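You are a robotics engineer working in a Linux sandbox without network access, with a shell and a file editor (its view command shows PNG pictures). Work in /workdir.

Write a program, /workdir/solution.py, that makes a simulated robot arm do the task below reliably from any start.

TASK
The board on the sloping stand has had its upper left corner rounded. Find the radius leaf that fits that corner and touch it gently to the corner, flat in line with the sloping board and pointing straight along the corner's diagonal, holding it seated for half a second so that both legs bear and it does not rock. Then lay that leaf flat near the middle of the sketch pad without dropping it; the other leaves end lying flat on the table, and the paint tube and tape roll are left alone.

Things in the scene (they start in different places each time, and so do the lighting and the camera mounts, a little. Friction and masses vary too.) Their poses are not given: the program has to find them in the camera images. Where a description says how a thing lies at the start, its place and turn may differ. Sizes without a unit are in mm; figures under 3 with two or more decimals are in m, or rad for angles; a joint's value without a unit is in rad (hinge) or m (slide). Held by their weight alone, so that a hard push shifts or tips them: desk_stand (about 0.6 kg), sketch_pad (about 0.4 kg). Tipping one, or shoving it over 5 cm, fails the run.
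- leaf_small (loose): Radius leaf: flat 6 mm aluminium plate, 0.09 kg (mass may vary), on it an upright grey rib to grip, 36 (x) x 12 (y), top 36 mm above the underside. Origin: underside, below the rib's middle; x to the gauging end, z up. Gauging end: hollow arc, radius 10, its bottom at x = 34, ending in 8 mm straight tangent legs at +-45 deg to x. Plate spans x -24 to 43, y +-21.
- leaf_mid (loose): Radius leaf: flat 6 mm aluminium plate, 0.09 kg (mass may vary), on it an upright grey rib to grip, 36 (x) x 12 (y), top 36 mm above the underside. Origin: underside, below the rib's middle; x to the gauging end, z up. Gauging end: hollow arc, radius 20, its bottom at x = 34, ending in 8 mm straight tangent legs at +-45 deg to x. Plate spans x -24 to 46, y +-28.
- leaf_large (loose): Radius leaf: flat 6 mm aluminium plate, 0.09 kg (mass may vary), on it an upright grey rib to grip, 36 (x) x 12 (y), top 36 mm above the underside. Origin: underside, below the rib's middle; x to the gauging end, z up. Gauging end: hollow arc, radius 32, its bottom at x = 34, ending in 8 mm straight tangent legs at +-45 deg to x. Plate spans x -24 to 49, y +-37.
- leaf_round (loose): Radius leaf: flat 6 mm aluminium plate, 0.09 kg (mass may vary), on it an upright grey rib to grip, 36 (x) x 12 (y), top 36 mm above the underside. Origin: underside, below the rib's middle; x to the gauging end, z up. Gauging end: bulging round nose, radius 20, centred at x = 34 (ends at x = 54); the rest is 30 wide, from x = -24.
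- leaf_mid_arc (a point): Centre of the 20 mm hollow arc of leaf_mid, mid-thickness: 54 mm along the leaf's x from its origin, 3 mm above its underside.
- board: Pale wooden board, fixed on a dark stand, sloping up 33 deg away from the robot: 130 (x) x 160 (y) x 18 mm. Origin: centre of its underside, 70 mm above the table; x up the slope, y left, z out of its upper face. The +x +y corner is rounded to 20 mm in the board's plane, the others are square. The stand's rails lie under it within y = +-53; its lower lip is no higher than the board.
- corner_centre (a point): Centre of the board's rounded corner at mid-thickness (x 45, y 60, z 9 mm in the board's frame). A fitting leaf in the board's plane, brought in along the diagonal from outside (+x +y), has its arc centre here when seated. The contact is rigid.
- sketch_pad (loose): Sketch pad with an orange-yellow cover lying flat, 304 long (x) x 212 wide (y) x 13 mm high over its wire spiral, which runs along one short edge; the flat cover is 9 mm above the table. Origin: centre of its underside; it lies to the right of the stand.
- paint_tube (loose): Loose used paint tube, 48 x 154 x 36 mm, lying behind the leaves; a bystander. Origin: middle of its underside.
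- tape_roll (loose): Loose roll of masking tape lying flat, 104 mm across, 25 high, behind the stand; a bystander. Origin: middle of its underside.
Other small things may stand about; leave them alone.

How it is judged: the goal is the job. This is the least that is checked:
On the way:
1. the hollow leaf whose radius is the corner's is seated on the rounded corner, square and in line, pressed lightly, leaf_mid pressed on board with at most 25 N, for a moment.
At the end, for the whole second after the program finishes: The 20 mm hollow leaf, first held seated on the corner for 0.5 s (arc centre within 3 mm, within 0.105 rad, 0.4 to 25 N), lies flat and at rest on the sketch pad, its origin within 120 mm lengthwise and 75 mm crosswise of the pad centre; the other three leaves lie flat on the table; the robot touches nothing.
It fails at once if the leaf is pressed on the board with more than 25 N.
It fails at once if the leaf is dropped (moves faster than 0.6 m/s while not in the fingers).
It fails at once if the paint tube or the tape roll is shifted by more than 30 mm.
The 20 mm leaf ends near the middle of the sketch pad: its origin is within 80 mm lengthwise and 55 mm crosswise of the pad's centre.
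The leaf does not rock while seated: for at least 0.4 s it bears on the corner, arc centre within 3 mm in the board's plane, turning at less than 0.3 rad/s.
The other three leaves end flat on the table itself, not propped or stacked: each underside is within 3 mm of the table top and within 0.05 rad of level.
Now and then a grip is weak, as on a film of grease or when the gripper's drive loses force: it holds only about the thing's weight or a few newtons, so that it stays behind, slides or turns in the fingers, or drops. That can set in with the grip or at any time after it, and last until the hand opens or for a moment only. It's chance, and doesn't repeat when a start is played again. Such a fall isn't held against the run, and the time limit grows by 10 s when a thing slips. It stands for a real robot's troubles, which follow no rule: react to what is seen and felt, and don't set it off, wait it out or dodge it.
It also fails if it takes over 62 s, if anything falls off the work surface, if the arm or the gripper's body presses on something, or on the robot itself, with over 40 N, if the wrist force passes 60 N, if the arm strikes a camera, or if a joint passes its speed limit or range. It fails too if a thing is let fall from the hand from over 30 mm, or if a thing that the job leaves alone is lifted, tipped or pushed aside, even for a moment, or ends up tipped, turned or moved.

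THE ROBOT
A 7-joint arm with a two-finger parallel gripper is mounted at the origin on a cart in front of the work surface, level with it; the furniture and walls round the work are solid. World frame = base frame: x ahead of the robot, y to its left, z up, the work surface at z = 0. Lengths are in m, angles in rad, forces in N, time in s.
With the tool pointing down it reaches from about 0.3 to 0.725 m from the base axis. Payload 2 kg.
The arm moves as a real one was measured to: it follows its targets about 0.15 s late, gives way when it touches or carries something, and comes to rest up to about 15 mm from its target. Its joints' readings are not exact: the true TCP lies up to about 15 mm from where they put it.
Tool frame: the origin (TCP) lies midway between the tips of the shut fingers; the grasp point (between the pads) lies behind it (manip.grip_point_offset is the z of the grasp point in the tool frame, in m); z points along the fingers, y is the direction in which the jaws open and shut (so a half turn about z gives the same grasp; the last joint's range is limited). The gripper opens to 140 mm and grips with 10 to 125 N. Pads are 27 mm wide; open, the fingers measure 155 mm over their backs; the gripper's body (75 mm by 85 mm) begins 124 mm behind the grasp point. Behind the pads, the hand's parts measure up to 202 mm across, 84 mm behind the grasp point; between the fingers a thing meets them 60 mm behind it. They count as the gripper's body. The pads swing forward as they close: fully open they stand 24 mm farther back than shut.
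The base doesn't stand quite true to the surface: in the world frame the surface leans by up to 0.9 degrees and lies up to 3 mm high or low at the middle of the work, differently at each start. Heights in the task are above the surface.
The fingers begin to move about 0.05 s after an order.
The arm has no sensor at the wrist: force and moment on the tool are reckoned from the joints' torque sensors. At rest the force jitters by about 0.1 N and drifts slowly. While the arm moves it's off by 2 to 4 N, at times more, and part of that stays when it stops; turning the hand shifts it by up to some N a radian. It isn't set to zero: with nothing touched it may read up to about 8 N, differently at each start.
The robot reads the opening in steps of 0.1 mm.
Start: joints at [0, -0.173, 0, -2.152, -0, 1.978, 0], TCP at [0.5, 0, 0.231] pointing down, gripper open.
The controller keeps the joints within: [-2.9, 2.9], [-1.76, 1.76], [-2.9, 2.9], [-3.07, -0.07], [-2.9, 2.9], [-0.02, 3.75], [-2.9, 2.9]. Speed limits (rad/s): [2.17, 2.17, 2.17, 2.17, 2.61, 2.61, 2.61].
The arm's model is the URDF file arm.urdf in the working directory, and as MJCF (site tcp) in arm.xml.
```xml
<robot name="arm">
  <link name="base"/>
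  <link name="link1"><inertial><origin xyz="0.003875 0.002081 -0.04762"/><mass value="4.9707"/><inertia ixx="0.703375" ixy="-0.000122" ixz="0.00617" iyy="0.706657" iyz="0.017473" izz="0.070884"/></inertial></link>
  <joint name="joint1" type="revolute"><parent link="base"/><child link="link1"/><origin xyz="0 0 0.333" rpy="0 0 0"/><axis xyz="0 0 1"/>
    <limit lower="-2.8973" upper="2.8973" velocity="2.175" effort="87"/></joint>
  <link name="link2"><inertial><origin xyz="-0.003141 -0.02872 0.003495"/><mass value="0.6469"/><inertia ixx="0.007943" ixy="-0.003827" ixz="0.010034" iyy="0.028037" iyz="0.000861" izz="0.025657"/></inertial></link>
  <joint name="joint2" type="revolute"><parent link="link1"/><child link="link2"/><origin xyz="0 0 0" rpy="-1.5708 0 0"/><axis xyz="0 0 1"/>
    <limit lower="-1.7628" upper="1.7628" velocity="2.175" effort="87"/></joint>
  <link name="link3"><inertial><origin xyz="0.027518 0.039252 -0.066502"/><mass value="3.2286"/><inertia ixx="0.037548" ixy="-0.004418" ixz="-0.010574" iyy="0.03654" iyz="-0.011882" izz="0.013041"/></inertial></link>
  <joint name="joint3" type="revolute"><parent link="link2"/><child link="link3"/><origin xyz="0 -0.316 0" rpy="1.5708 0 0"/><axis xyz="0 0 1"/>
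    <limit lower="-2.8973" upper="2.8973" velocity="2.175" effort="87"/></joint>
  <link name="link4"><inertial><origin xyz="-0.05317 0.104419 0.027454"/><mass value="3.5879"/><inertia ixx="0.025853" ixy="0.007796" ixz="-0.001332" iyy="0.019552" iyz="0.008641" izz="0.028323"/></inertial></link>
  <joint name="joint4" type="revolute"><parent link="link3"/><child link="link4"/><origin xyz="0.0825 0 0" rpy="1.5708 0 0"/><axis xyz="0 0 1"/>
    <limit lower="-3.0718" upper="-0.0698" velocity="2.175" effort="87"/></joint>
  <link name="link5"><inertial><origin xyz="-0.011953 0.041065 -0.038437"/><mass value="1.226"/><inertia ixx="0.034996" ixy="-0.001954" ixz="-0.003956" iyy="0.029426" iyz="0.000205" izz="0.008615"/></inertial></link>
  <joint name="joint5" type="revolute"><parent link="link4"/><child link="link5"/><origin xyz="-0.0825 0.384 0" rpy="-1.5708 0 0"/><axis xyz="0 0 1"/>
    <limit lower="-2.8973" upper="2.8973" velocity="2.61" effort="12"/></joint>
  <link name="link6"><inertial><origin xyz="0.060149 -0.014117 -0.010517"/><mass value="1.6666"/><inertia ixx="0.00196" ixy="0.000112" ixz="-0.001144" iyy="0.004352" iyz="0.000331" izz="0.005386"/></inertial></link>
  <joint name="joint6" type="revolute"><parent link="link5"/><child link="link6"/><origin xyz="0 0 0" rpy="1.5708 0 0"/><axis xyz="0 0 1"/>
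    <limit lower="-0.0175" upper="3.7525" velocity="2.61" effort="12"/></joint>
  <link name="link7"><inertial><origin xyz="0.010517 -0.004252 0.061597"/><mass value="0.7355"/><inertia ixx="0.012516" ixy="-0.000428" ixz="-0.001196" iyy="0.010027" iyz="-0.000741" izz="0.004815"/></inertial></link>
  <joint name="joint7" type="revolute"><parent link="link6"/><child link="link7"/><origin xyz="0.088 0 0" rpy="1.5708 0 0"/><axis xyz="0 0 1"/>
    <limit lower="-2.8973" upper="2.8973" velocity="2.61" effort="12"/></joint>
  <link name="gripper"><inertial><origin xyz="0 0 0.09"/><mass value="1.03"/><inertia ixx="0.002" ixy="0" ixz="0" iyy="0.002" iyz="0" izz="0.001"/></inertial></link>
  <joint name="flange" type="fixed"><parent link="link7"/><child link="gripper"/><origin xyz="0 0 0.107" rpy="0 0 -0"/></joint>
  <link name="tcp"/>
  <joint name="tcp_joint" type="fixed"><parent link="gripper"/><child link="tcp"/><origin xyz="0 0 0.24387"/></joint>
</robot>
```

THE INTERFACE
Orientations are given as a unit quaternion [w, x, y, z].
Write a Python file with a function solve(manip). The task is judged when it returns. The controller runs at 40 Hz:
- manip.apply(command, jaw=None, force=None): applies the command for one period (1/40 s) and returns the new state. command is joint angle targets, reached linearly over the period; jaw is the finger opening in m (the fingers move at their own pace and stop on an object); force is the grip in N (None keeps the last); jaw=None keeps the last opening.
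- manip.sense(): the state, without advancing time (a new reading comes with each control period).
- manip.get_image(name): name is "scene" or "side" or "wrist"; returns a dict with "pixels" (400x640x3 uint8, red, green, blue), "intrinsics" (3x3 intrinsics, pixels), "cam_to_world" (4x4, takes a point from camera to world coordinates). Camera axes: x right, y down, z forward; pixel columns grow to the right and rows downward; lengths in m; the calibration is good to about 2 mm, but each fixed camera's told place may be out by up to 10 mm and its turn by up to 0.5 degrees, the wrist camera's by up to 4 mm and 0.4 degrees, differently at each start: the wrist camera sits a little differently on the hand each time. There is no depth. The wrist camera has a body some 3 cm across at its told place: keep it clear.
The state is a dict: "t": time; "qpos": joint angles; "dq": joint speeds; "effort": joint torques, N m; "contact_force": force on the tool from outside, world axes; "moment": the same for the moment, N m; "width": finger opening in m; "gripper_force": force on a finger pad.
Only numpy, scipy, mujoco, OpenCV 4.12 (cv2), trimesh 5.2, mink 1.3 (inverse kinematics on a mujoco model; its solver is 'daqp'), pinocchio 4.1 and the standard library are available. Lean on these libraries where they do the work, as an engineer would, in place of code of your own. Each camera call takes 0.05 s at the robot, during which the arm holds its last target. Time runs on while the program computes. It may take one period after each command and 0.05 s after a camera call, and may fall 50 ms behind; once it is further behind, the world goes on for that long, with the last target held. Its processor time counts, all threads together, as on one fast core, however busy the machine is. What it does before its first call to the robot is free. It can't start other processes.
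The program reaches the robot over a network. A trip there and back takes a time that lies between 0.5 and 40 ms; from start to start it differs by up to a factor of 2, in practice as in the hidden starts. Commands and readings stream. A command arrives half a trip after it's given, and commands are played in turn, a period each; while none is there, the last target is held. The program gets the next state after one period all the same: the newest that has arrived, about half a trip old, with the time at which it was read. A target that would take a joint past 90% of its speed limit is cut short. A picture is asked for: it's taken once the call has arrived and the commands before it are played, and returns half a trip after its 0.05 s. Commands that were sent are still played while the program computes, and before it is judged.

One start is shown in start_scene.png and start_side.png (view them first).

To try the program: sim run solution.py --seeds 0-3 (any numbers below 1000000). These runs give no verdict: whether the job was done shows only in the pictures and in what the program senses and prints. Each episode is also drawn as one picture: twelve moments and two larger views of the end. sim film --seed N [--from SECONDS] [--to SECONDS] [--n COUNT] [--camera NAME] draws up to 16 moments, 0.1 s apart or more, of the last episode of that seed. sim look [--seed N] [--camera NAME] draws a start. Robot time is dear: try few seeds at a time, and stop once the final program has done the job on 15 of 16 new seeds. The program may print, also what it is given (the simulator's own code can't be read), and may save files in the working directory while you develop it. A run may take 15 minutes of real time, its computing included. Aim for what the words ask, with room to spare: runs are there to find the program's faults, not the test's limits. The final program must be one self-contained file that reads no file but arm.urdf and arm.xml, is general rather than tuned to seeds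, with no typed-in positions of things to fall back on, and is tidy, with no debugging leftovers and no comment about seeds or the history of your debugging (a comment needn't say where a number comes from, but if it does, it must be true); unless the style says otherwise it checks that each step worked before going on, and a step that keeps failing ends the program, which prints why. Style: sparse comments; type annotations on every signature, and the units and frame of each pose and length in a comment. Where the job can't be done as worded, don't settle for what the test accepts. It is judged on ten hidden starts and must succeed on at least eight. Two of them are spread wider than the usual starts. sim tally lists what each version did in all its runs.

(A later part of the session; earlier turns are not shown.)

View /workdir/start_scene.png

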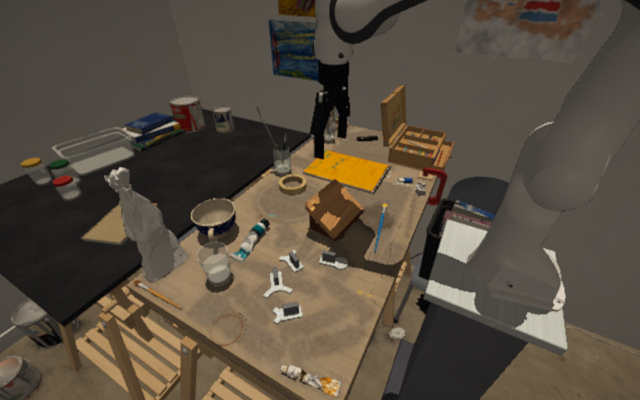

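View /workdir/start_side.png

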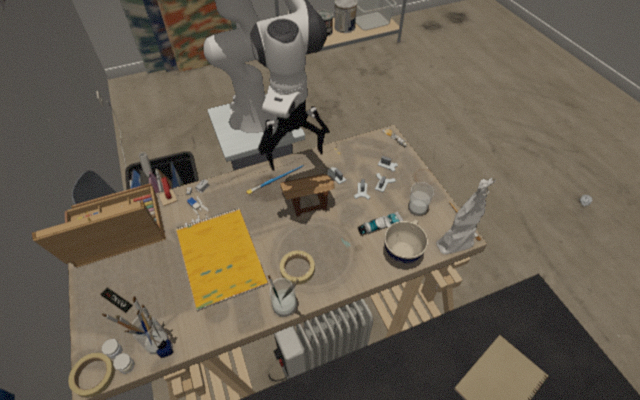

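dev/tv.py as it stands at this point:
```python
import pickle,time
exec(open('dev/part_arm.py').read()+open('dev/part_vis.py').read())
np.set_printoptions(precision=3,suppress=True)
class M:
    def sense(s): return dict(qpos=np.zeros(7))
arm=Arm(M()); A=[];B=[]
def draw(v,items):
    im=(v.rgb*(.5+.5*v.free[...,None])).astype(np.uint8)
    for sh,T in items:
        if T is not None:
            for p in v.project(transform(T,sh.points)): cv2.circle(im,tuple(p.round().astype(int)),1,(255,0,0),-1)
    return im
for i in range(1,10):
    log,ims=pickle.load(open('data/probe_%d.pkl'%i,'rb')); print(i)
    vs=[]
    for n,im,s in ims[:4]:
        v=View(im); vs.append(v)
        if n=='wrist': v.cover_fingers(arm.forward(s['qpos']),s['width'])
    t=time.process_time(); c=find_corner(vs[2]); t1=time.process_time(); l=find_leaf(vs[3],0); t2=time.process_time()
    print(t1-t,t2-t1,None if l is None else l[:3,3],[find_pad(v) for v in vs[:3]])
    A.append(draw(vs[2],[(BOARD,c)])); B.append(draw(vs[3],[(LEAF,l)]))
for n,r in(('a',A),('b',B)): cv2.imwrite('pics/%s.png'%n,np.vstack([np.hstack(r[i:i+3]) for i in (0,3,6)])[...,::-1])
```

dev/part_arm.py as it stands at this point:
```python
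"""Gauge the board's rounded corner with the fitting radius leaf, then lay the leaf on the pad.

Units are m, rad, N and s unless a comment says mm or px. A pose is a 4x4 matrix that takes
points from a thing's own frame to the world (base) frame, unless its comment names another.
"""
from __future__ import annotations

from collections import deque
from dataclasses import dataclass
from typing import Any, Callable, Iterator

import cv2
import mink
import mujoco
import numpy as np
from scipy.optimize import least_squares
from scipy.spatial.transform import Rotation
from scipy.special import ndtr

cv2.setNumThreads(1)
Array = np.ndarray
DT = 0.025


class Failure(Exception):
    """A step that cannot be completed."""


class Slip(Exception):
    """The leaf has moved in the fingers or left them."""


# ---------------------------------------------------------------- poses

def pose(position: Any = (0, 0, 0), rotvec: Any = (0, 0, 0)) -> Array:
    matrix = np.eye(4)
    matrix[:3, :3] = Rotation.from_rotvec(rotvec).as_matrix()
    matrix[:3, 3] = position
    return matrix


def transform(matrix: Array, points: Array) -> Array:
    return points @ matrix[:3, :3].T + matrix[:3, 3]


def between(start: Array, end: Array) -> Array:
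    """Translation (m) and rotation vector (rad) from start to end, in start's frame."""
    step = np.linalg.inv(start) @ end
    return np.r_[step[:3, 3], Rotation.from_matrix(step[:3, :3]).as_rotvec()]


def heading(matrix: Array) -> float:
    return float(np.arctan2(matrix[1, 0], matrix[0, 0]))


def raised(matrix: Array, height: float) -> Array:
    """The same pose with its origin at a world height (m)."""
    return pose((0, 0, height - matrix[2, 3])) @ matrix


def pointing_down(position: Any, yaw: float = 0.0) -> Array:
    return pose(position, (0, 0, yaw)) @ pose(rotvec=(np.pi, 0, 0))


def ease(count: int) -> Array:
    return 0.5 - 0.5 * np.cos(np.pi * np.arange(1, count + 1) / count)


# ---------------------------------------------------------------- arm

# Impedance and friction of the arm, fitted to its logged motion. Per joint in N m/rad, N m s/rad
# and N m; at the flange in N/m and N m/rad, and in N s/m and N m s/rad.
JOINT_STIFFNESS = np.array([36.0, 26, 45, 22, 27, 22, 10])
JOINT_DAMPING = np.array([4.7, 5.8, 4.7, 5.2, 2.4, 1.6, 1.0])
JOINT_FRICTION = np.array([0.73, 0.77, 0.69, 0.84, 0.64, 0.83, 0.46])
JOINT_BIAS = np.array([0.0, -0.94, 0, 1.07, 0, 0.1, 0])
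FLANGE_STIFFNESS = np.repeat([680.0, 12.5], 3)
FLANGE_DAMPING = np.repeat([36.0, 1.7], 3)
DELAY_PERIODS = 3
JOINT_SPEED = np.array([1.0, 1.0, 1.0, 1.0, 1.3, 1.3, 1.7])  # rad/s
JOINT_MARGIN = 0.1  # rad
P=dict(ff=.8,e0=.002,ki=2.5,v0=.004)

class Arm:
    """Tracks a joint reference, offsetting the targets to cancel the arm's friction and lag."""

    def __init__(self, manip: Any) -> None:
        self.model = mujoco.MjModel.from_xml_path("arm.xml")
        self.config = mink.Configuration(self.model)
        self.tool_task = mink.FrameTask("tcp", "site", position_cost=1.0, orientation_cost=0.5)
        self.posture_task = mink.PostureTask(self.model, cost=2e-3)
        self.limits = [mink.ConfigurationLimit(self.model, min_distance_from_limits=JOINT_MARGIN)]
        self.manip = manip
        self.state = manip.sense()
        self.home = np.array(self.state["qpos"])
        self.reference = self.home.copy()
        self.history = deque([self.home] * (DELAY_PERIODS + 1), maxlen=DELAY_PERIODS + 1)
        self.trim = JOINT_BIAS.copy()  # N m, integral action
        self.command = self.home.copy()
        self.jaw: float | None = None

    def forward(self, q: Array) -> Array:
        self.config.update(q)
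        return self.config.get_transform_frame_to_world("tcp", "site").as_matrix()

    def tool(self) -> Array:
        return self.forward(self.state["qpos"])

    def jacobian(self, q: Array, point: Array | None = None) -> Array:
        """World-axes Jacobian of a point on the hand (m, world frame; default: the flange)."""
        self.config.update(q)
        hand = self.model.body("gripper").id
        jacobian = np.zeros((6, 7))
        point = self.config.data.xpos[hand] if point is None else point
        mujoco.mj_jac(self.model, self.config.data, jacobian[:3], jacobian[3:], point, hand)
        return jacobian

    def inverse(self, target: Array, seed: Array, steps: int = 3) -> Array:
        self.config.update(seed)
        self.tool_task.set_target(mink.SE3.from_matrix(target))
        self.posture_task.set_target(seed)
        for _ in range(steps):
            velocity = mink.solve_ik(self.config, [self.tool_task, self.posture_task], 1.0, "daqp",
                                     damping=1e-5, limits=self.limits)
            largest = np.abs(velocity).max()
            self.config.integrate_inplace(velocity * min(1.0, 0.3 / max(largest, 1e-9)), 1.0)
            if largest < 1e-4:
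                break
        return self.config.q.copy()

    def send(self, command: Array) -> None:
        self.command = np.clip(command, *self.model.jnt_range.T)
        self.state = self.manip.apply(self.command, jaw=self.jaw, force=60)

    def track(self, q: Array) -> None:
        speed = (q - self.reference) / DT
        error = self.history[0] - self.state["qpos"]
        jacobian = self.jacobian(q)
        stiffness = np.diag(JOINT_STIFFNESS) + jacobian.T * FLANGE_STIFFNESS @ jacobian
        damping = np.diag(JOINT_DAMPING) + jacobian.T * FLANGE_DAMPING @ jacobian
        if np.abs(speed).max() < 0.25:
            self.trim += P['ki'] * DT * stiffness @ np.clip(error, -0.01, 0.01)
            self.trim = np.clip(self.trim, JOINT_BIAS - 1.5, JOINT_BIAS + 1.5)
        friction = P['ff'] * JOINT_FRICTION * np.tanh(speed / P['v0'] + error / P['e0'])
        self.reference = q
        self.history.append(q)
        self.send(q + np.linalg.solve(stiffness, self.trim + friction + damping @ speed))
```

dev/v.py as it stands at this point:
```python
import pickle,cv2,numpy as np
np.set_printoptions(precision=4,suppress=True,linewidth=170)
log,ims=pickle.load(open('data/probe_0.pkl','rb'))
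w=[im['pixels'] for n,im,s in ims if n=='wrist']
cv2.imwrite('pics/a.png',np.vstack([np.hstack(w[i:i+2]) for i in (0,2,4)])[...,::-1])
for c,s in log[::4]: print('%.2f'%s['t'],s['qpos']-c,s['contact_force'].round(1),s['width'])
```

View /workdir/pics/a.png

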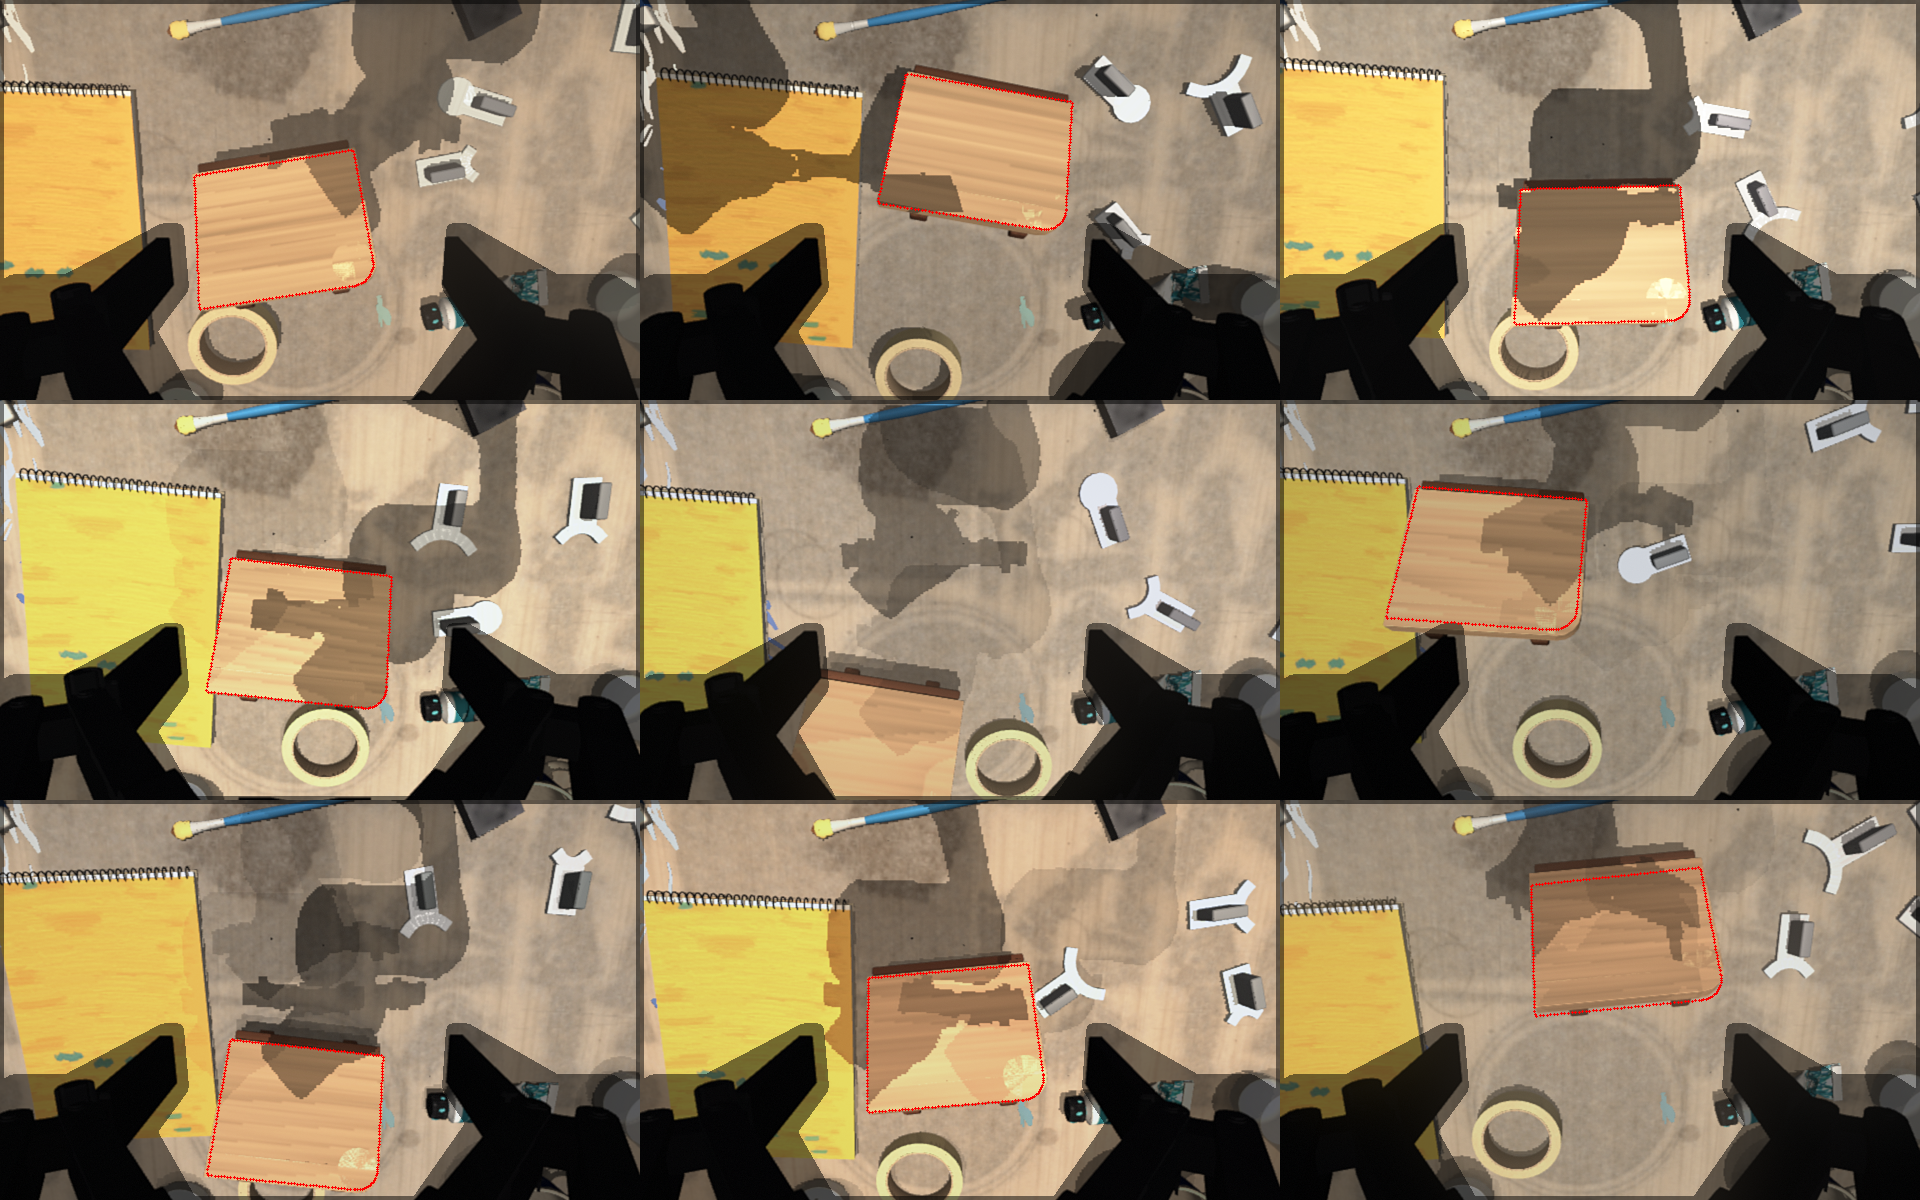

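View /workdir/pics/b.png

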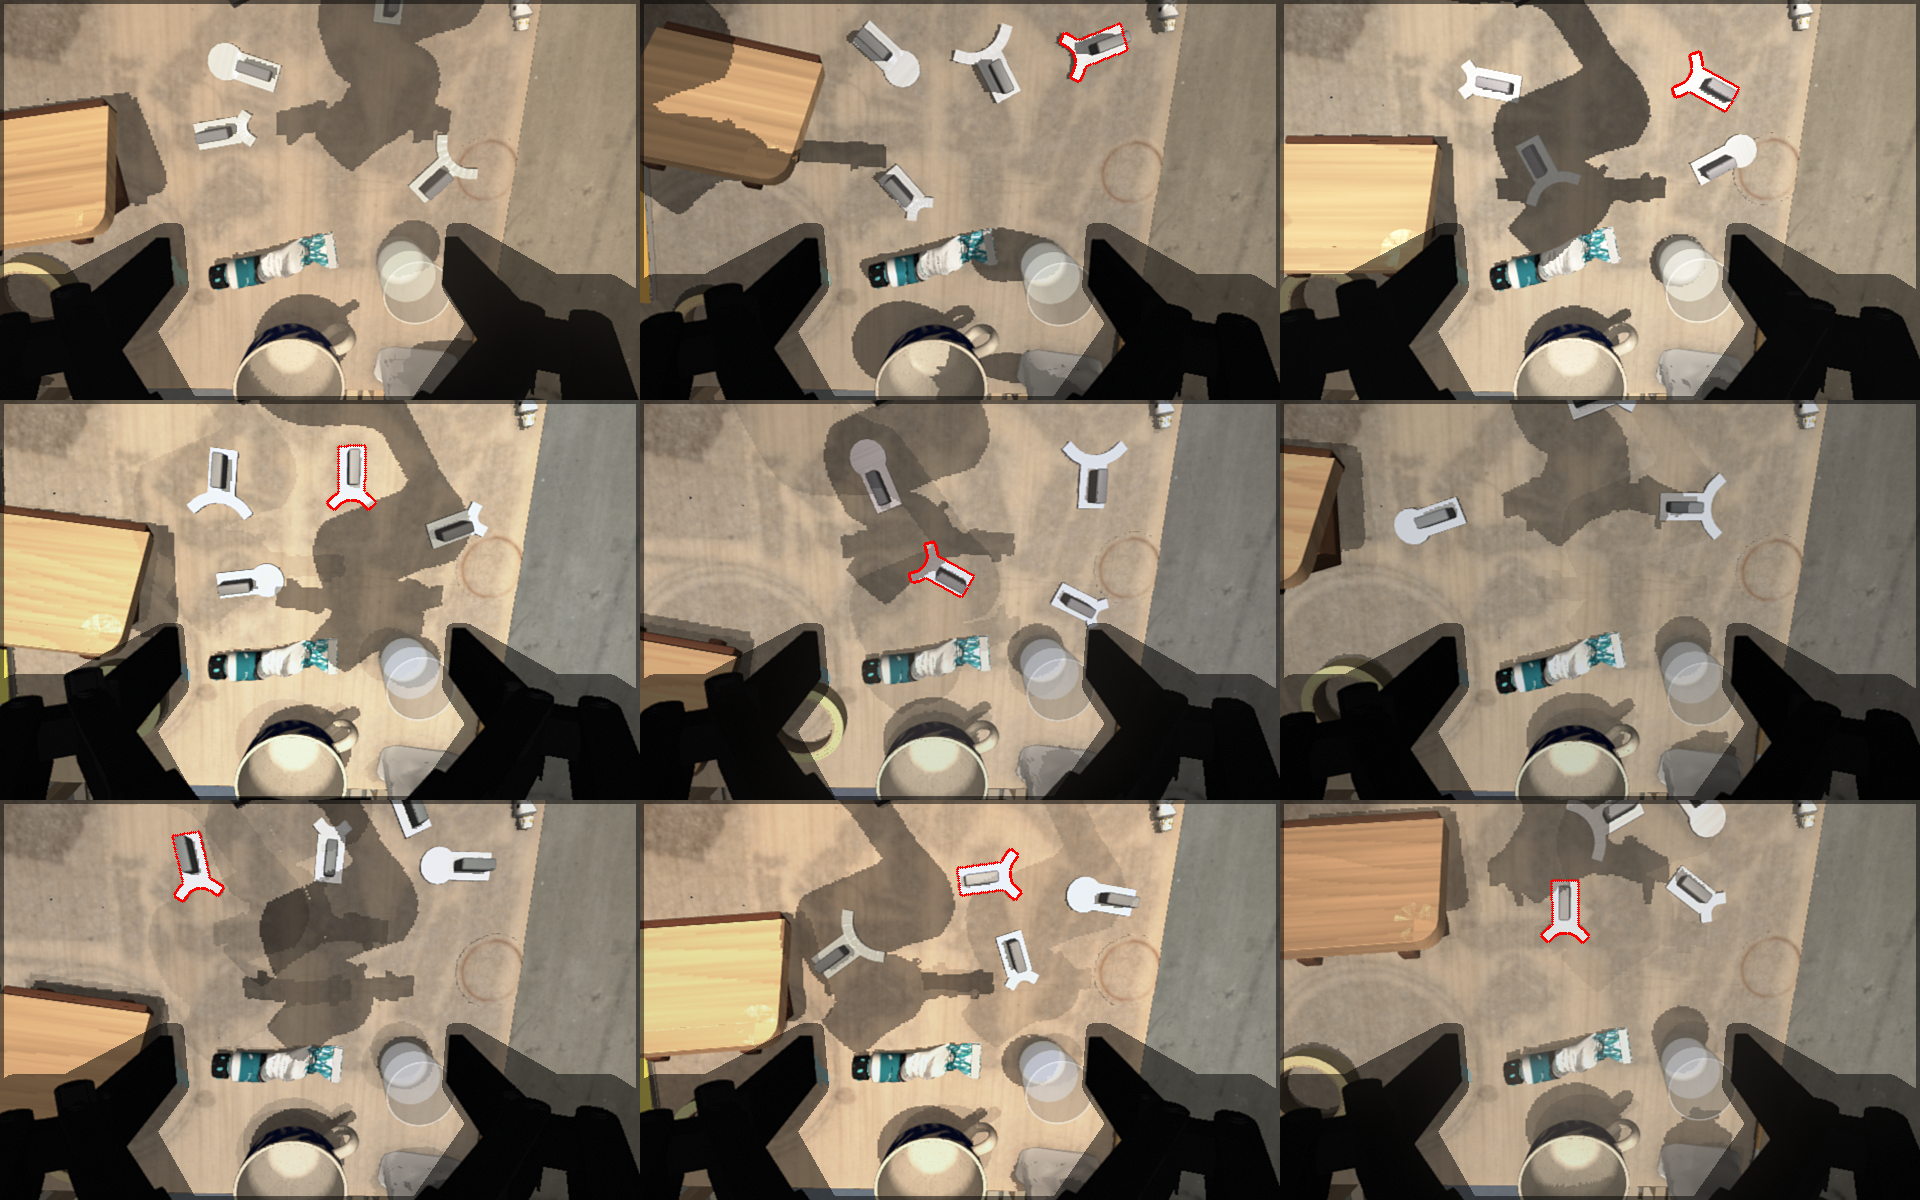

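```bash
cd /workdir; python - <<'E'
s=open('dev/part_arm.py').read()
s=s.replace("P=dict(ff=.8,e0=.002,ki=2.5,v0=.004)\n","GRIP_FORCE = 60  # N\n\n").replace("P['ki']","2.5").replace("P['ff']","0.85").replace("P['v0']","0.004").replace("P['e0']","0.001").replace("force=60","force=GRIP_FORCE")
s=s.replace("        self.jaw: float | None = None\n","        self.jaw: float | None = None  # m\n        self.grip_width: float | None = None  # m, while the leaf is held\n")
s=s.replace("""force=GRIP_FORCE)
""","""force=GRIP_FORCE)
        if self.grip_width is not None and self.state["width"] < self.grip_width - 0.003:
            self.grip_width = None
            raise Slip("the leaf has left the fingers")
""")
s=s.replace("""    def track(self""","""    def stiffness(self, jacobian: Array) -> Array:
        return np.diag(JOINT_STIFFNESS) + jacobian.T * FLANGE_STIFFNESS @ jacobian

    def track(self""").replace("stiffness = np.diag(JOINT_STIFFNESS) + jacobian.T * FLANGE_STIFFNESS @ jacobian","stiffness = self.stiffness(jacobian)")
s+='''
    def hold(self, seconds: float) -> None:
        for _ in range(round(seconds / DT)):
            self.track(self.reference)

    def rest(self, seconds: float) -> Array:
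        """Keeps the last command; returns the mean force on the tool (N, world axes)."""
        forces = []
        for _ in range(round(seconds / DT)):
            self.send(self.command)
            forces.append(self.state["contact_force"])
        return np.mean(forces, axis=0)

    def settle(self, tolerance: float = 0.002, patience: float = 0.8) -> None:
        """Waits up to patience (s) for the tool to stand within tolerance (m) of its reference."""
        goal = self.forward(self.reference)
        self.hold(0.15)
        for _ in range(round(patience / DT)):
            if np.linalg.norm(between(goal, self.tool())[:3]) < tolerance and np.abs(self.state["dq"]).max() < 0.02:
                return
            self.track(self.reference)

    def forget_error(self) -> None:
        """Restarts the reference from where the arm is."""
        self.reference = np.array(self.state["qpos"])
        self.history.extend([self.reference] * len(self.history))

    def joints_for(self, target: Array) -> Array:
        """Joint angles for a tool pose, as near the home posture as the limits allow."""
        azimuth = np.arctan2(target[1, 3], target[0, 3])
        twist = (azimuth - heading(target) + np.pi) % (2 * np.pi) - np.pi
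        options = []
        for roll in (twist, twist - np.sign(twist) * 2 * np.pi):
            seed = np.r_[azimuth, self.home[1:6], np.clip(roll, -2.65, 2.65)]
            q = seed
            for _ in range(8):
                q = self.inverse(target, np.r_[q[:6], np.clip(q[6], -2.6, 2.6)], 6)
            if np.abs(between(target, self.forward(q)) * [1, 1, 1, 0.1, 0.1, 0.1]).max() < 0.002:
                return q
        raise Failure(f"cannot reach {target[:3, 3].round(3)}")

    def swing(self, target: Array) -> None:
        """Moves to a tool pose along a straight line in joint space."""
        start, end = self.reference, self.joints_for(target)
        distance = np.linalg.norm(target[:3, 3] - self.forward(start)[:3, 3])
        seconds = max(np.pi / 2 * np.max(np.abs(end - start) / JOINT_SPEED), 0.4 + distance / 0.35)
        for share in ease(round(seconds / DT)):
            self.track(start + share * (end - start))

    def slide(self, target: Array, speed: float = 0.15) -> None:
        """Moves the tool straight to a pose at about this speed (m/s); backs off if it is blocked."""
        start = self.forward(self.reference)
        step = between(start, target)
        seconds = 0.3 + max(np.linalg.norm(step[:3]) / speed, np.linalg.norm(step[3:]) / 0.8)
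        free_force = self.state["contact_force"]
        path = [self.reference]
        for share in ease(round(seconds / DT)):
            path.append(self.inverse(start @ pose(share * step[:3], share * step[3:]), self.reference))
            self.track(path[-1])
            if np.linalg.norm(self.state["contact_force"] - free_force) > 14:
                for q in reversed(path):
                    self.track(q)
                raise Failure("the hand ran into something")

    def touch(self, direction: Array, speed: float, earliest: float, farthest: float) -> float | None:
        """Creeps along a world direction at speed (m/s) until the tool stalls; returns its travel (m).

        A stall counts between the earliest and farthest travel (m); None if there is none.
        """
        start, origin = self.forward(self.reference), self.tool()[:3, 3]
        trims: deque[Array] = deque(maxlen=10)
        travels: deque[float] = deque(maxlen=7)
        for count in range(1, round((farthest + 0.004) / speed / DT) + 1):
            self.track(self.inverse(pose(direction * speed * DT * count) @ start, self.reference))
            trims.append(self.trim.copy())
            travels.append(direction @ (self.tool()[:3, 3] - origin))
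            lag = speed * DT * (count - DELAY_PERIODS) - travels[-1]
            stalled = count > 16 and travels[-1] - travels[0] < 0.25 * speed * DT * (len(travels) - 1)
            if (stalled and travels[-1] > earliest) or lag > 0.006:
                self.trim = trims[0]
                self.forget_error()
                return travels[-1]
        return None

    def push_offset(self, force: Array, point: Array) -> Array:
        """Change of command (rad) that adds a force (N, world axes) at a point (m, world frame)."""
        q = self.state["qpos"]
        return np.linalg.solve(self.stiffness(self.jacobian(q)), self.jacobian(q, point)[:3].T @ force)

    def look(self) -> View:
        view = View(self.manip.get_image("wrist"))
        self.state = self.manip.sense()
        view.tool = self.tool()
        view.cover_fingers(view.tool, self.state["width"])
        return view


'''
s=s.replace("        options = []\n","")
open('dev/part_arm2.py','w').write(s)
E
cat > dev/part_task.py <<'E'

# ---------------------------------------------------------------- task

SURVEY_HEIGHT = 0.33  # m, of the TCP, world frame
BOARD_SURVEY = ((0.55, -0.06), (0.62, 0.0), (0.47, 0.03), (0.57, -0.22))  # m, TCP x and y, world frame
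LEAF_SURVEY = ((0.44, 0.26), (0.54, 0.24), (0.36, 0.18), (0.47, 0.0), (0.62, 0.05), (0.5, -0.24))
TRAVEL_HEIGHT = 0.18  # m, of the TCP, world frame: a held leaf clears the board
JAW_OPEN = 0.034  # m
RIB_WIDTH = 0.012  # m
TOOL_IN_LEAF = pose((0.002, 0, 0.013), (0, np.pi, 0))  # leaf frame; the camera overlooks the gauging end
ARC_IN_LEAF = pose((0.054, 0, 0.003))  # leaf frame
ARC_SEATED = pose(rotvec=(0, 0, -0.75 * np.pi))  # corner frame: x runs inwards along the diagonal
STANDOFF = 0.011  # m, between leaf and corner before the touch
PRESS_FORCE = 2.0  # N, added once the leaf has touched
SEAT_SECONDS = 1.2


class Job:
    def __init__(self, manip: Any) -> None:
        self.arm = Arm(manip)
        self.corner = np.eye(4)  # corner frame
        self.pad = np.zeros(3)  # m, world frame: middle of the cover
        self.held = np.eye(4)  # leaf in the tool frame
        self.source = np.eye(4)  # leaf where it was picked up

    def say(self, message: str) -> None:
        print(f"{self.arm.state['t']:5.1f} s  {message}")

    def survey(self, spots: Any) -> Iterator[View]:
        self.arm.jaw = 0.14
        for spot in spots:
            self.arm.swing(pointing_down((*spot, SURVEY_HEIGHT)))
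            self.arm.settle(0.005, 0.3)
            yield self.arm.look()

    def locate_board_and_pad(self) -> None:
        corner = pad = None
        for view in self.survey(BOARD_SURVEY):
            corner = find_corner(view) if corner is None else corner
            pad = find_pad(view) if pad is None else pad
            pad = find_pad(View(self.arm.manip.get_image("side"))) if pad is None else pad
            if corner is not None and pad is not None:
                self.corner, self.pad = corner, pad
                self.say(f"corner at {corner[:3, 3].round(3)}, pad at {pad.round(3)}")
                return
        raise Failure("cannot find the " + ("board" if corner is None else "sketch pad"))

    def locate_leaf(self, spots: Any) -> Array:
        for view in self.survey(spots):
            leaf = find_leaf(view, 0.0)
            if leaf is not None:
                self.say(f"leaf at {leaf[:3, 3].round(3)}, heading {heading(leaf):.2f}")
                return leaf
        raise Failure(f"cannot find the {CORNER_RADIUS} mm leaf lying flat")

    def pick(self, leaf: Array) -> None:
        arm = self.arm
        arm.jaw = JAW_OPEN
        leaf = pose(leaf[:3, 3], (0, 0, heading(leaf)))
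        arm.swing(raised(leaf @ TOOL_IN_LEAF, TRAVEL_HEIGHT))
        arm.slide(pose((0, 0, 0.06)) @ leaf @ TOOL_IN_LEAF)
        arm.settle()
        view = arm.look()
        rough, _ = search_near(view, LEAF, leaf, 0.021, 0.003, 0.12)
        seen = fit(view, LEAF, rough, [0.005, 0.005, 0.015, 0.02, 0.02, 0.1])
        self.say(f"close {seen.share:.2f} {between(leaf, seen.pose)}") #DEV
        if seen.share < 0.5:
            raise Failure("lost sight of the leaf from close by")
        self.source = pose(seen.pose[:3, 3], (0, 0, heading(seen.pose)))
        grasp = self.source @ TOOL_IN_LEAF
        arm.slide(pose((0, 0, 0.035)) @ grasp, 0.1)
        arm.slide(grasp, 0.08)
        arm.settle(0.001)
        arm.jaw = 0.0
        arm.rest(0.45)
        self.say(f"grip {arm.state['width']:.4f} {arm.state['gripper_force']:.1f} {between(grasp, arm.tool())}") #DEV
        self.held = np.linalg.inv(arm.tool()) @ self.source
        if abs(arm.state["width"] - RIB_WIDTH) > 0.003:
            raise Slip("the fingers did not close on the rib")
        arm.grip_width = arm.state["width"]
        # The jaws square the leaf up; only its pitch stays as it lay.
        pitch = between(np.linalg.inv(TOOL_IN_LEAF), self.held)[4]
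        self.held = pose(self.held[:3, 3] * [1, 0, 1], (0, np.pi + pitch, 0))
        view = arm.look()
        rough, _ = search_near(view, LEAF_FRONT, view.tool @ self.held, 0.008, 0.001, 0.03)
        seen = fit(view, LEAF_FRONT, rough, [0.003, 0.003, 0.003, 0.01, 0.01, 0.02], (3, 2))
        self.say(f"held {seen.share:.2f} {between(view.tool @ self.held, seen.pose)}") #DEV
        self.held = np.linalg.inv(view.tool) @ seen.pose
        arm.slide(pose((0, 0, 0.025)) @ grasp, 0.1)
        arm.settle(0.003, 0.2)
        self.check_hold(arm.look())

    def check_hold(self, view: View) -> None:
        """Raises Slip unless the leaf sits in the hand as it was gripped; masks it in the view."""
        expected = view.tool @ self.held
        seen = fit(view, LEAF_FRONT, expected, [0.002, 0.002, 0.003, 0.005, 0.005, 0.02], (3, 2))
        shift = between(expected @ ARC_IN_LEAF, seen.pose @ ARC_IN_LEAF)
        self.say(f"hold {seen.share:.2f} {shift*1000} bloom {seen.dbg[3]:.2f}") #DEV
        if seen.share < 0.4 or np.linalg.norm(shift[:3] * [1, 1, 0.4]) > 0.001:
            raise Slip("the leaf has moved in the fingers")
        view.cover(transform(expected, LEAF.points), 6)

    def tool_at_corner(self, inwards: float, above: float) -> Array:
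        """Tool pose with the leaf this far (m) past its seat along the diagonal and above it."""
        return self.corner @ ARC_SEATED @ pose((inwards, 0, above)) @ np.linalg.inv(self.held @ ARC_IN_LEAF)

    def seat_error(self, tool: Array) -> Array:
        """The leaf's arc centre from its seat: inwards, sideways, upwards (m) and its turn (rad)."""
        return between(self.corner @ ARC_SEATED, tool @ self.held @ ARC_IN_LEAF)

    def see_corner(self, spread: Any, reach: float = 0.0) -> View:
        """Checks the grip and refits the corner, first searching within reach (m) if given."""
        view = self.arm.look()
        self.check_hold(view)
        guess = self.corner
        if reach:
            guess, _ = search_near(view, BOARD, guess, reach, 0.003, 0.09)
        seen = fit(view, BOARD, guess, spread, (12, 6, 3, 2) if reach else (5, 2))
        self.say(f"board {seen.share:.2f} {between(self.corner @ ARC_SEATED, seen.pose @ ARC_SEATED)*1000} bloom {seen.dbg[3]:.2f}") #DEV
        if seen.share < 0.5:
            raise Failure("cannot make out the board's edges")
        self.corner = seen.pose
        return view

    def seat(self) -> None:
        arm = self.arm
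        in_plane = [0.002, 0.002, 0.00005, 0.001, 0.001, 0.02]
        arm.slide(raised(arm.forward(arm.reference), TRAVEL_HEIGHT), 0.2)
        # Only from over the board are enough of its edges in sight to tell its depth and tilt.
        arm.swing(self.tool_at_corner(0.04, 0.06))
        arm.settle()
        self.see_corner([0.01, 0.01, 0.015, 0.04, 0.04, 0.05], reach=0.024)
        arm.slide(self.tool_at_corner(0.035, 0.03), 0.08)
        arm.settle()
        self.see_corner([0.002, 0.002, 0.002, 0.005, 0.005, 0.02])
        arm.slide(self.tool_at_corner(-STANDOFF - 0.004, 0.025), 0.1)
        arm.slide(self.tool_at_corner(-STANDOFF, 0), 0.08)
        arm.settle(0.001)
        self.see_corner(in_plane)
        arm.slide(self.tool_at_corner(-STANDOFF + 0.001, 0))
        inwards = (self.corner @ ARC_SEATED)[:3, 0]
        gap = -self.seat_error(arm.tool())[0]
        travel = arm.touch(inwards, 0.005, gap - 0.002, gap + 0.003)
        self.say(f"touch {travel} {gap} {self.seat_error(arm.tool())*1000}") #DEV
        if travel is None:
            raise Failure("the leaf did not meet the corner")
        f0 = arm.rest(0.3)
        start, push = arm.command, arm.push_offset(PRESS_FORCE * inwards, self.corner[:3, 3])
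        for share in ease(16):
            arm.send(start + share * push)
        f1 = arm.rest(SEAT_SECONDS)
        self.say(f"press {(f1-f0) @ (self.corner @ ARC_SEATED)[:3,:3]} {self.seat_error(arm.tool())*1000}") #DEV
        view = self.see_corner(in_plane)
        self.say(f"seated {self.seat_error(view.tool)*1000}") #DEV
        self.dev_hook() #DEV
        arm.forget_error()
        arm.slide(self.tool_at_corner(-0.02, 0), 0.06)

    def dev_hook(self): pass #DEV

    def put_down(self, place: Array) -> None:
        """Lowers the held leaf to a pose (height roughly known), lets go and backs away."""
        arm = self.arm
        target = place @ np.linalg.inv(self.held)
        arm.slide(raised(arm.forward(arm.reference), TRAVEL_HEIGHT + 0.02), 0.2)
        arm.swing(raised(target, TRAVEL_HEIGHT))
        arm.slide(pose((0, 0, 0.025)) @ target)
        travel = arm.touch(np.array([0, 0, -1.0]), 0.02, 0.0, 0.05)
        self.say(f"down {travel}") #DEV
        if travel is None:
            raise Failure("found nothing to set the leaf on")
        arm.grip_width, arm.jaw = None, JAW_OPEN
        arm.rest(0.4)
        arm.slide(pose((0, 0, 0.06)) @ arm.tool(), 0.1)

    def run(self) -> None:
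        self.locate_board_and_pad()
        self.pick(self.locate_leaf(LEAF_SURVEY))
        self.seat()
        self.put_down(pose(self.pad, (0, 0, np.pi)))
        self.arm.settle()
        self.arm.look()


def solve(manip: Any) -> None:
    try:
        Job(manip).run()
    except (Failure, Slip) as reason:
        print(f"stopped: {reason}")
E
cat dev/part_arm2.py dev/part_vis.py dev/part_task.py > solution.py
cat > dev/rec.py <<'E'
import pickle,os,numpy as np
np.set_printoptions(precision=3,suppress=True,linewidth=170)
import sys,types
S=types.ModuleType('S'); sys.modules['S']=S
exec(compile(open('solution.py').read(),'solution.py','exec'),S.__dict__)
class Rec:
    def __init__(s,m): s.m=m; s.log=[]; s.ims=[]; s.grip_point_offset=m.grip_point_offset
    def sense(s): return s.m.sense()
    def apply(s,c,**k):
        r=s.m.apply(c,**k); s.log.append((np.array(c),r)); return r
    def get_image(s,n):
        im=s.m.get_image(n); s.ims.append((n,im,s.m.sense())); return im
fits=[]; _fit=S.fit; R=None
def fit(view,shape,guess,spread,*a):
    f=_fit(view,shape,guess,spread,*a); fits.append((len(R.ims)-1,len(shape.points),guess,spread,a,f.pose,f.share)); return f
S.fit=fit
def solve(manip):
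    global R
    R=Rec(manip); fits.clear()
    try: S.solve(R)
    finally:
        n=len([f for f in os.listdir('data') if f.startswith('run')]); print('saved run',n)
        pickle.dump((R.log,R.ims,fits),open('data/run_%d.pkl'%n,'wb'))
E
cat > dev/rec_touch.py <<'E'
exec(open('dev/rec.py').read())
def hook(self):
    arm=self.arm; A=(self.corner@S.ARC_SEATED)[:3,:3]
    start=arm.command; push=arm.push_offset(-7*A[:,0],self.corner[:3,3])
    for i in range(40):
        arm.send(start+push*i/40)
        if i%4==0: print('  unload %.1f'%(7*i/40),arm.state['contact_force']@A,self.seat_error(arm.tool())[:3]*1000)
    arm.forget_error()
    arm.slide(self.tool_at_corner(-0.012,0),.06); arm.slide(self.tool_at_corner(-0.012,0.021),.06); arm.slide(self.tool_at_corner(0.005,0.021),.06); arm.settle(.001)
    arm.touch(-A[:,2],.005,.003,.016); arm.rest(.2)
    e=self.seat_error(arm.tool())*1000; self.say(f'TOP TOUCH height error {e[2]-12:.2f} mm  {e}')
    arm.slide(self.tool_at_corner(0.005,0.025),.06); arm.slide(self.tool_at_corner(-0.02,0.025),.06)
S.Job.dev_hook=hook
E
sim run dev/rec_touch.py --seeds 0
```

```text
seed 0: ran (12.12 s, 1.72 s of it while the program computed)
  peaks (forces smoothed over 0.04 s; joint_speed as a share of its limit): {'wrist_N': 3.81, 'joint_speed': 0.46}
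  printed:
       corner 0.7092440128326416 [ 0.446 -0.007  0.07 ] -0.19999999999999998
       pad [ 0.566 -0.211] [0.3   0.216]
      1.3 s  corner at [0.49  0.045 0.102], pad at [ 0.566 -0.211  0.009]
       merit {10: 0.47, 20: 1.0, 32: 0.22} [0.49  0.293]
      3.2 s  leaf at [0.489 0.291 0.009], heading 2.57
      7.3 s  close 0.88 [ 0.01  -0.006  0.    -0.018  0.002  0.02 ]
      9.7 s  grip 0.0092 61.0 [ 0.    -0.    -0.001  0.001 -0.    -0.   ]
      9.8 s  held 0.97 [ 0.002  0.     0.003 -0.001  0.003  0.005]
     10.8 s  hold 0.93 [-0.144  0.388 -4.409 -0.926  0.891  0.755] bloom 0.43
    stopped: the leaf has moved in the fingers
    saved run 0
seed 0 drawn, picture: /workdir/pics/film_11_0.png
1 run
```

```bash
cd /workdir; cat > dev/show.py <<'E'
import sys,pickle; sys.path.insert(0,'.')
from solution import *
import solution as S
np.set_printoptions(precision=3,suppress=True,linewidth=170)
class M:
    def sense(s): return dict(qpos=np.zeros(7))
arm=Arm(M())
def load(n): return pickle.load(open('data/run_%d.pkl'%n,'rb'))
def mkview(ims,i):
    n,im,s=ims[i]; v=View(im); v.tool=arm.forward(s['qpos']); v.cover_fingers(v.tool,s['width']); return v
SH={len(s.points):s for s in [*LEAVES.values(),LEAF_FRONT,BOARD]}
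def crop(v,sh,f,k=6,size=(130,90)):
    c=v.project(transform(f.pose,sh.points)); o=(c.mean(0)-np.array(size)/2).astype(int).clip(0)
    im=cv2.resize(v.rgb[o[1]:o[1]+size[1],o[0]:o[0]+size[0]].astype(np.uint8),None,fx=k,fy=k,interpolation=cv2.INTER_NEAREST)
    for p,q,ok in zip(c,f.dbg[0],f.dbg[1]):
        cv2.circle(im,tuple(((p-o+.5)*k).astype(int)),1,(255,0,0),-1)
        if ok: cv2.circle(im,tuple(((q-o+.5)*k).astype(int)),1,(0,160,0),-1)
    return im
E
python - <<'E'
exec(open('dev/show.py').read())
log,ims,fits=load(0); out=[]
for i,n,g,sp,a,P,sh in fits[-3:]:
    v=mkview(ims,i); f=fit(v,SH[n],g,sp,*a); out.append(crop(v,SH[n],f,7,(130,100))); print(f.dbg[3],f.dbg[2][f.agrees].std(),(np.linalg.inv(v.tool)@f.pose)[:3,3]*1000)
out.append(cv2.resize(ims[-1][1]['pixels'],out[0].shape[1::-1]))
cv2.imwrite('pics/a.png',np.vstack([np.hstack(out[:2]),np.hstack(out[2:])])[...,::-1])
for c,s in log[-55::2]: print('%.2f'%s['t'],s['width'],s['gripper_force'],s['contact_force'],arm.forward(s['qpos'])[:3,3]*1000)
E
```

View /workdir/pics/a.png

```text
0.3526501006467655 0.21238548544427568 [-8.5   -4.822 74.022]
0.24673254607160522 0.2045173609210202 [-0.368  0.296 11.399]
0.4269440250233898 0.21317491787728196 [-0.207  0.634 15.76 ]
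9.29 0.03406 0.0 [ 3.142  0.434 -2.572] [482.306 302.295  23.084]
9.34 0.03406 0.0 [ 3.467  1.115 -2.64 ] [482.212 302.23   23.056]
9.39 0.024104000000000004 0.0 [ 3.327  1.356 -2.946] [482.195 302.215  23.035]
9.44 0.011790000000000002 4.058665819466114 [4.581 2.31  4.35 ] [482.214 302.216  23.046]
9.49 0.009170000000000001 60.96157908439636 [ 5.57   0.011 -4.868] [482.68  302.502  23.762]
9.54 0.009170000000000001 60.96057057380676 [ 4.717 -0.213 -5.535] [482.507 302.366  23.677]
9.59 0.009170000000000001 60.961514711380005 [ 3.338  0.571 -4.546] [482.23  302.17   23.595]
9.64 0.009170000000000001 60.96186876296997 [ 3.446 -0.201 -4.647] [482.124 302.1    23.57 ]
9.69 0.009170000000000001 60.96131086349487 [ 3.311 -0.439 -4.779] [482.113 302.078  23.578]
9.74 0.009170000000000001 60.962172746658325 [ 3.005 -0.503 -4.736] [482.092 302.044  23.547]
9.92 0.009170000000000001 60.96131086349487 [ 3.28  -0.761 -4.297] [482.07  302.061  23.542]
9.97 0.009170000000000001 61.001737117767334 [ 3.146 -1.065 -4.477] [482.064 302.1    23.561]
10.02 0.010873 25.84418535232544 [ 2.125 -0.633 -4.935] [481.952 301.979  23.528]
10.07 0.011659000000000001 8.17095771431923 [ 3.194  0.558 -5.197] [481.749 301.828  23.795]
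10.12 0.011659000000000001 6.618642881512642 [ 4.485  2.281 -5.306] [481.792 301.852  25.009]
10.17 0.011659000000000001 6.252431496977806 [ 4.406  1.296 -6.751] [482.042 302.013  27.441]
10.22 0.008646000000000001 65.26923537254333 [ 3.368 -0.452 -6.946] [482.432 302.203  31.001]
10.27 0.008646000000000001 65.2714741230011 [ 3.697 -0.652 -5.946] [482.786 302.4    35.355]
10.32 0.008646000000000001 65.27486085891724 [ 3.081  0.723 -4.295] [483.052 302.517  40.168]
10.37 0.008646000000000001 65.27894139289856 [ 2.727  1.775 -3.674] [483.048 302.499  44.77 ]
10.42 0.008646000000000001 65.28057932853699 [ 3.467  1.169 -4.074] [482.814 302.326  48.652]
10.47 0.008646000000000001 65.28366565704346 [ 4.612  2.878 -4.719] [482.564 302.128  51.381]
10.52 0.008646000000000001 65.29508829116821 [ 2.418  2.474 -4.037] [482.559 302.101  52.536]
10.57 0.008646000000000001 65.29358983039856 [ 3.738  1.269 -4.111] [482.061 301.812  52.08 ]
10.62 0.008646000000000001 65.29392600059509 [ 3.042  1.645 -3.918] [480.985 301.148  50.856]
10.67 0.008646000000000001 65.29420137405396 [ 4.741  0.601 -4.047] [480.03  300.544  49.498]
10.72 0.008646000000000001 65.29408693313599 [ 2.563  0.966 -2.571] [479.506 300.26   48.381]
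10.77 0.008646000000000001 65.29433012008667 [ 2.237  1.909 -4.038] [479.441 300.181  47.596]
```

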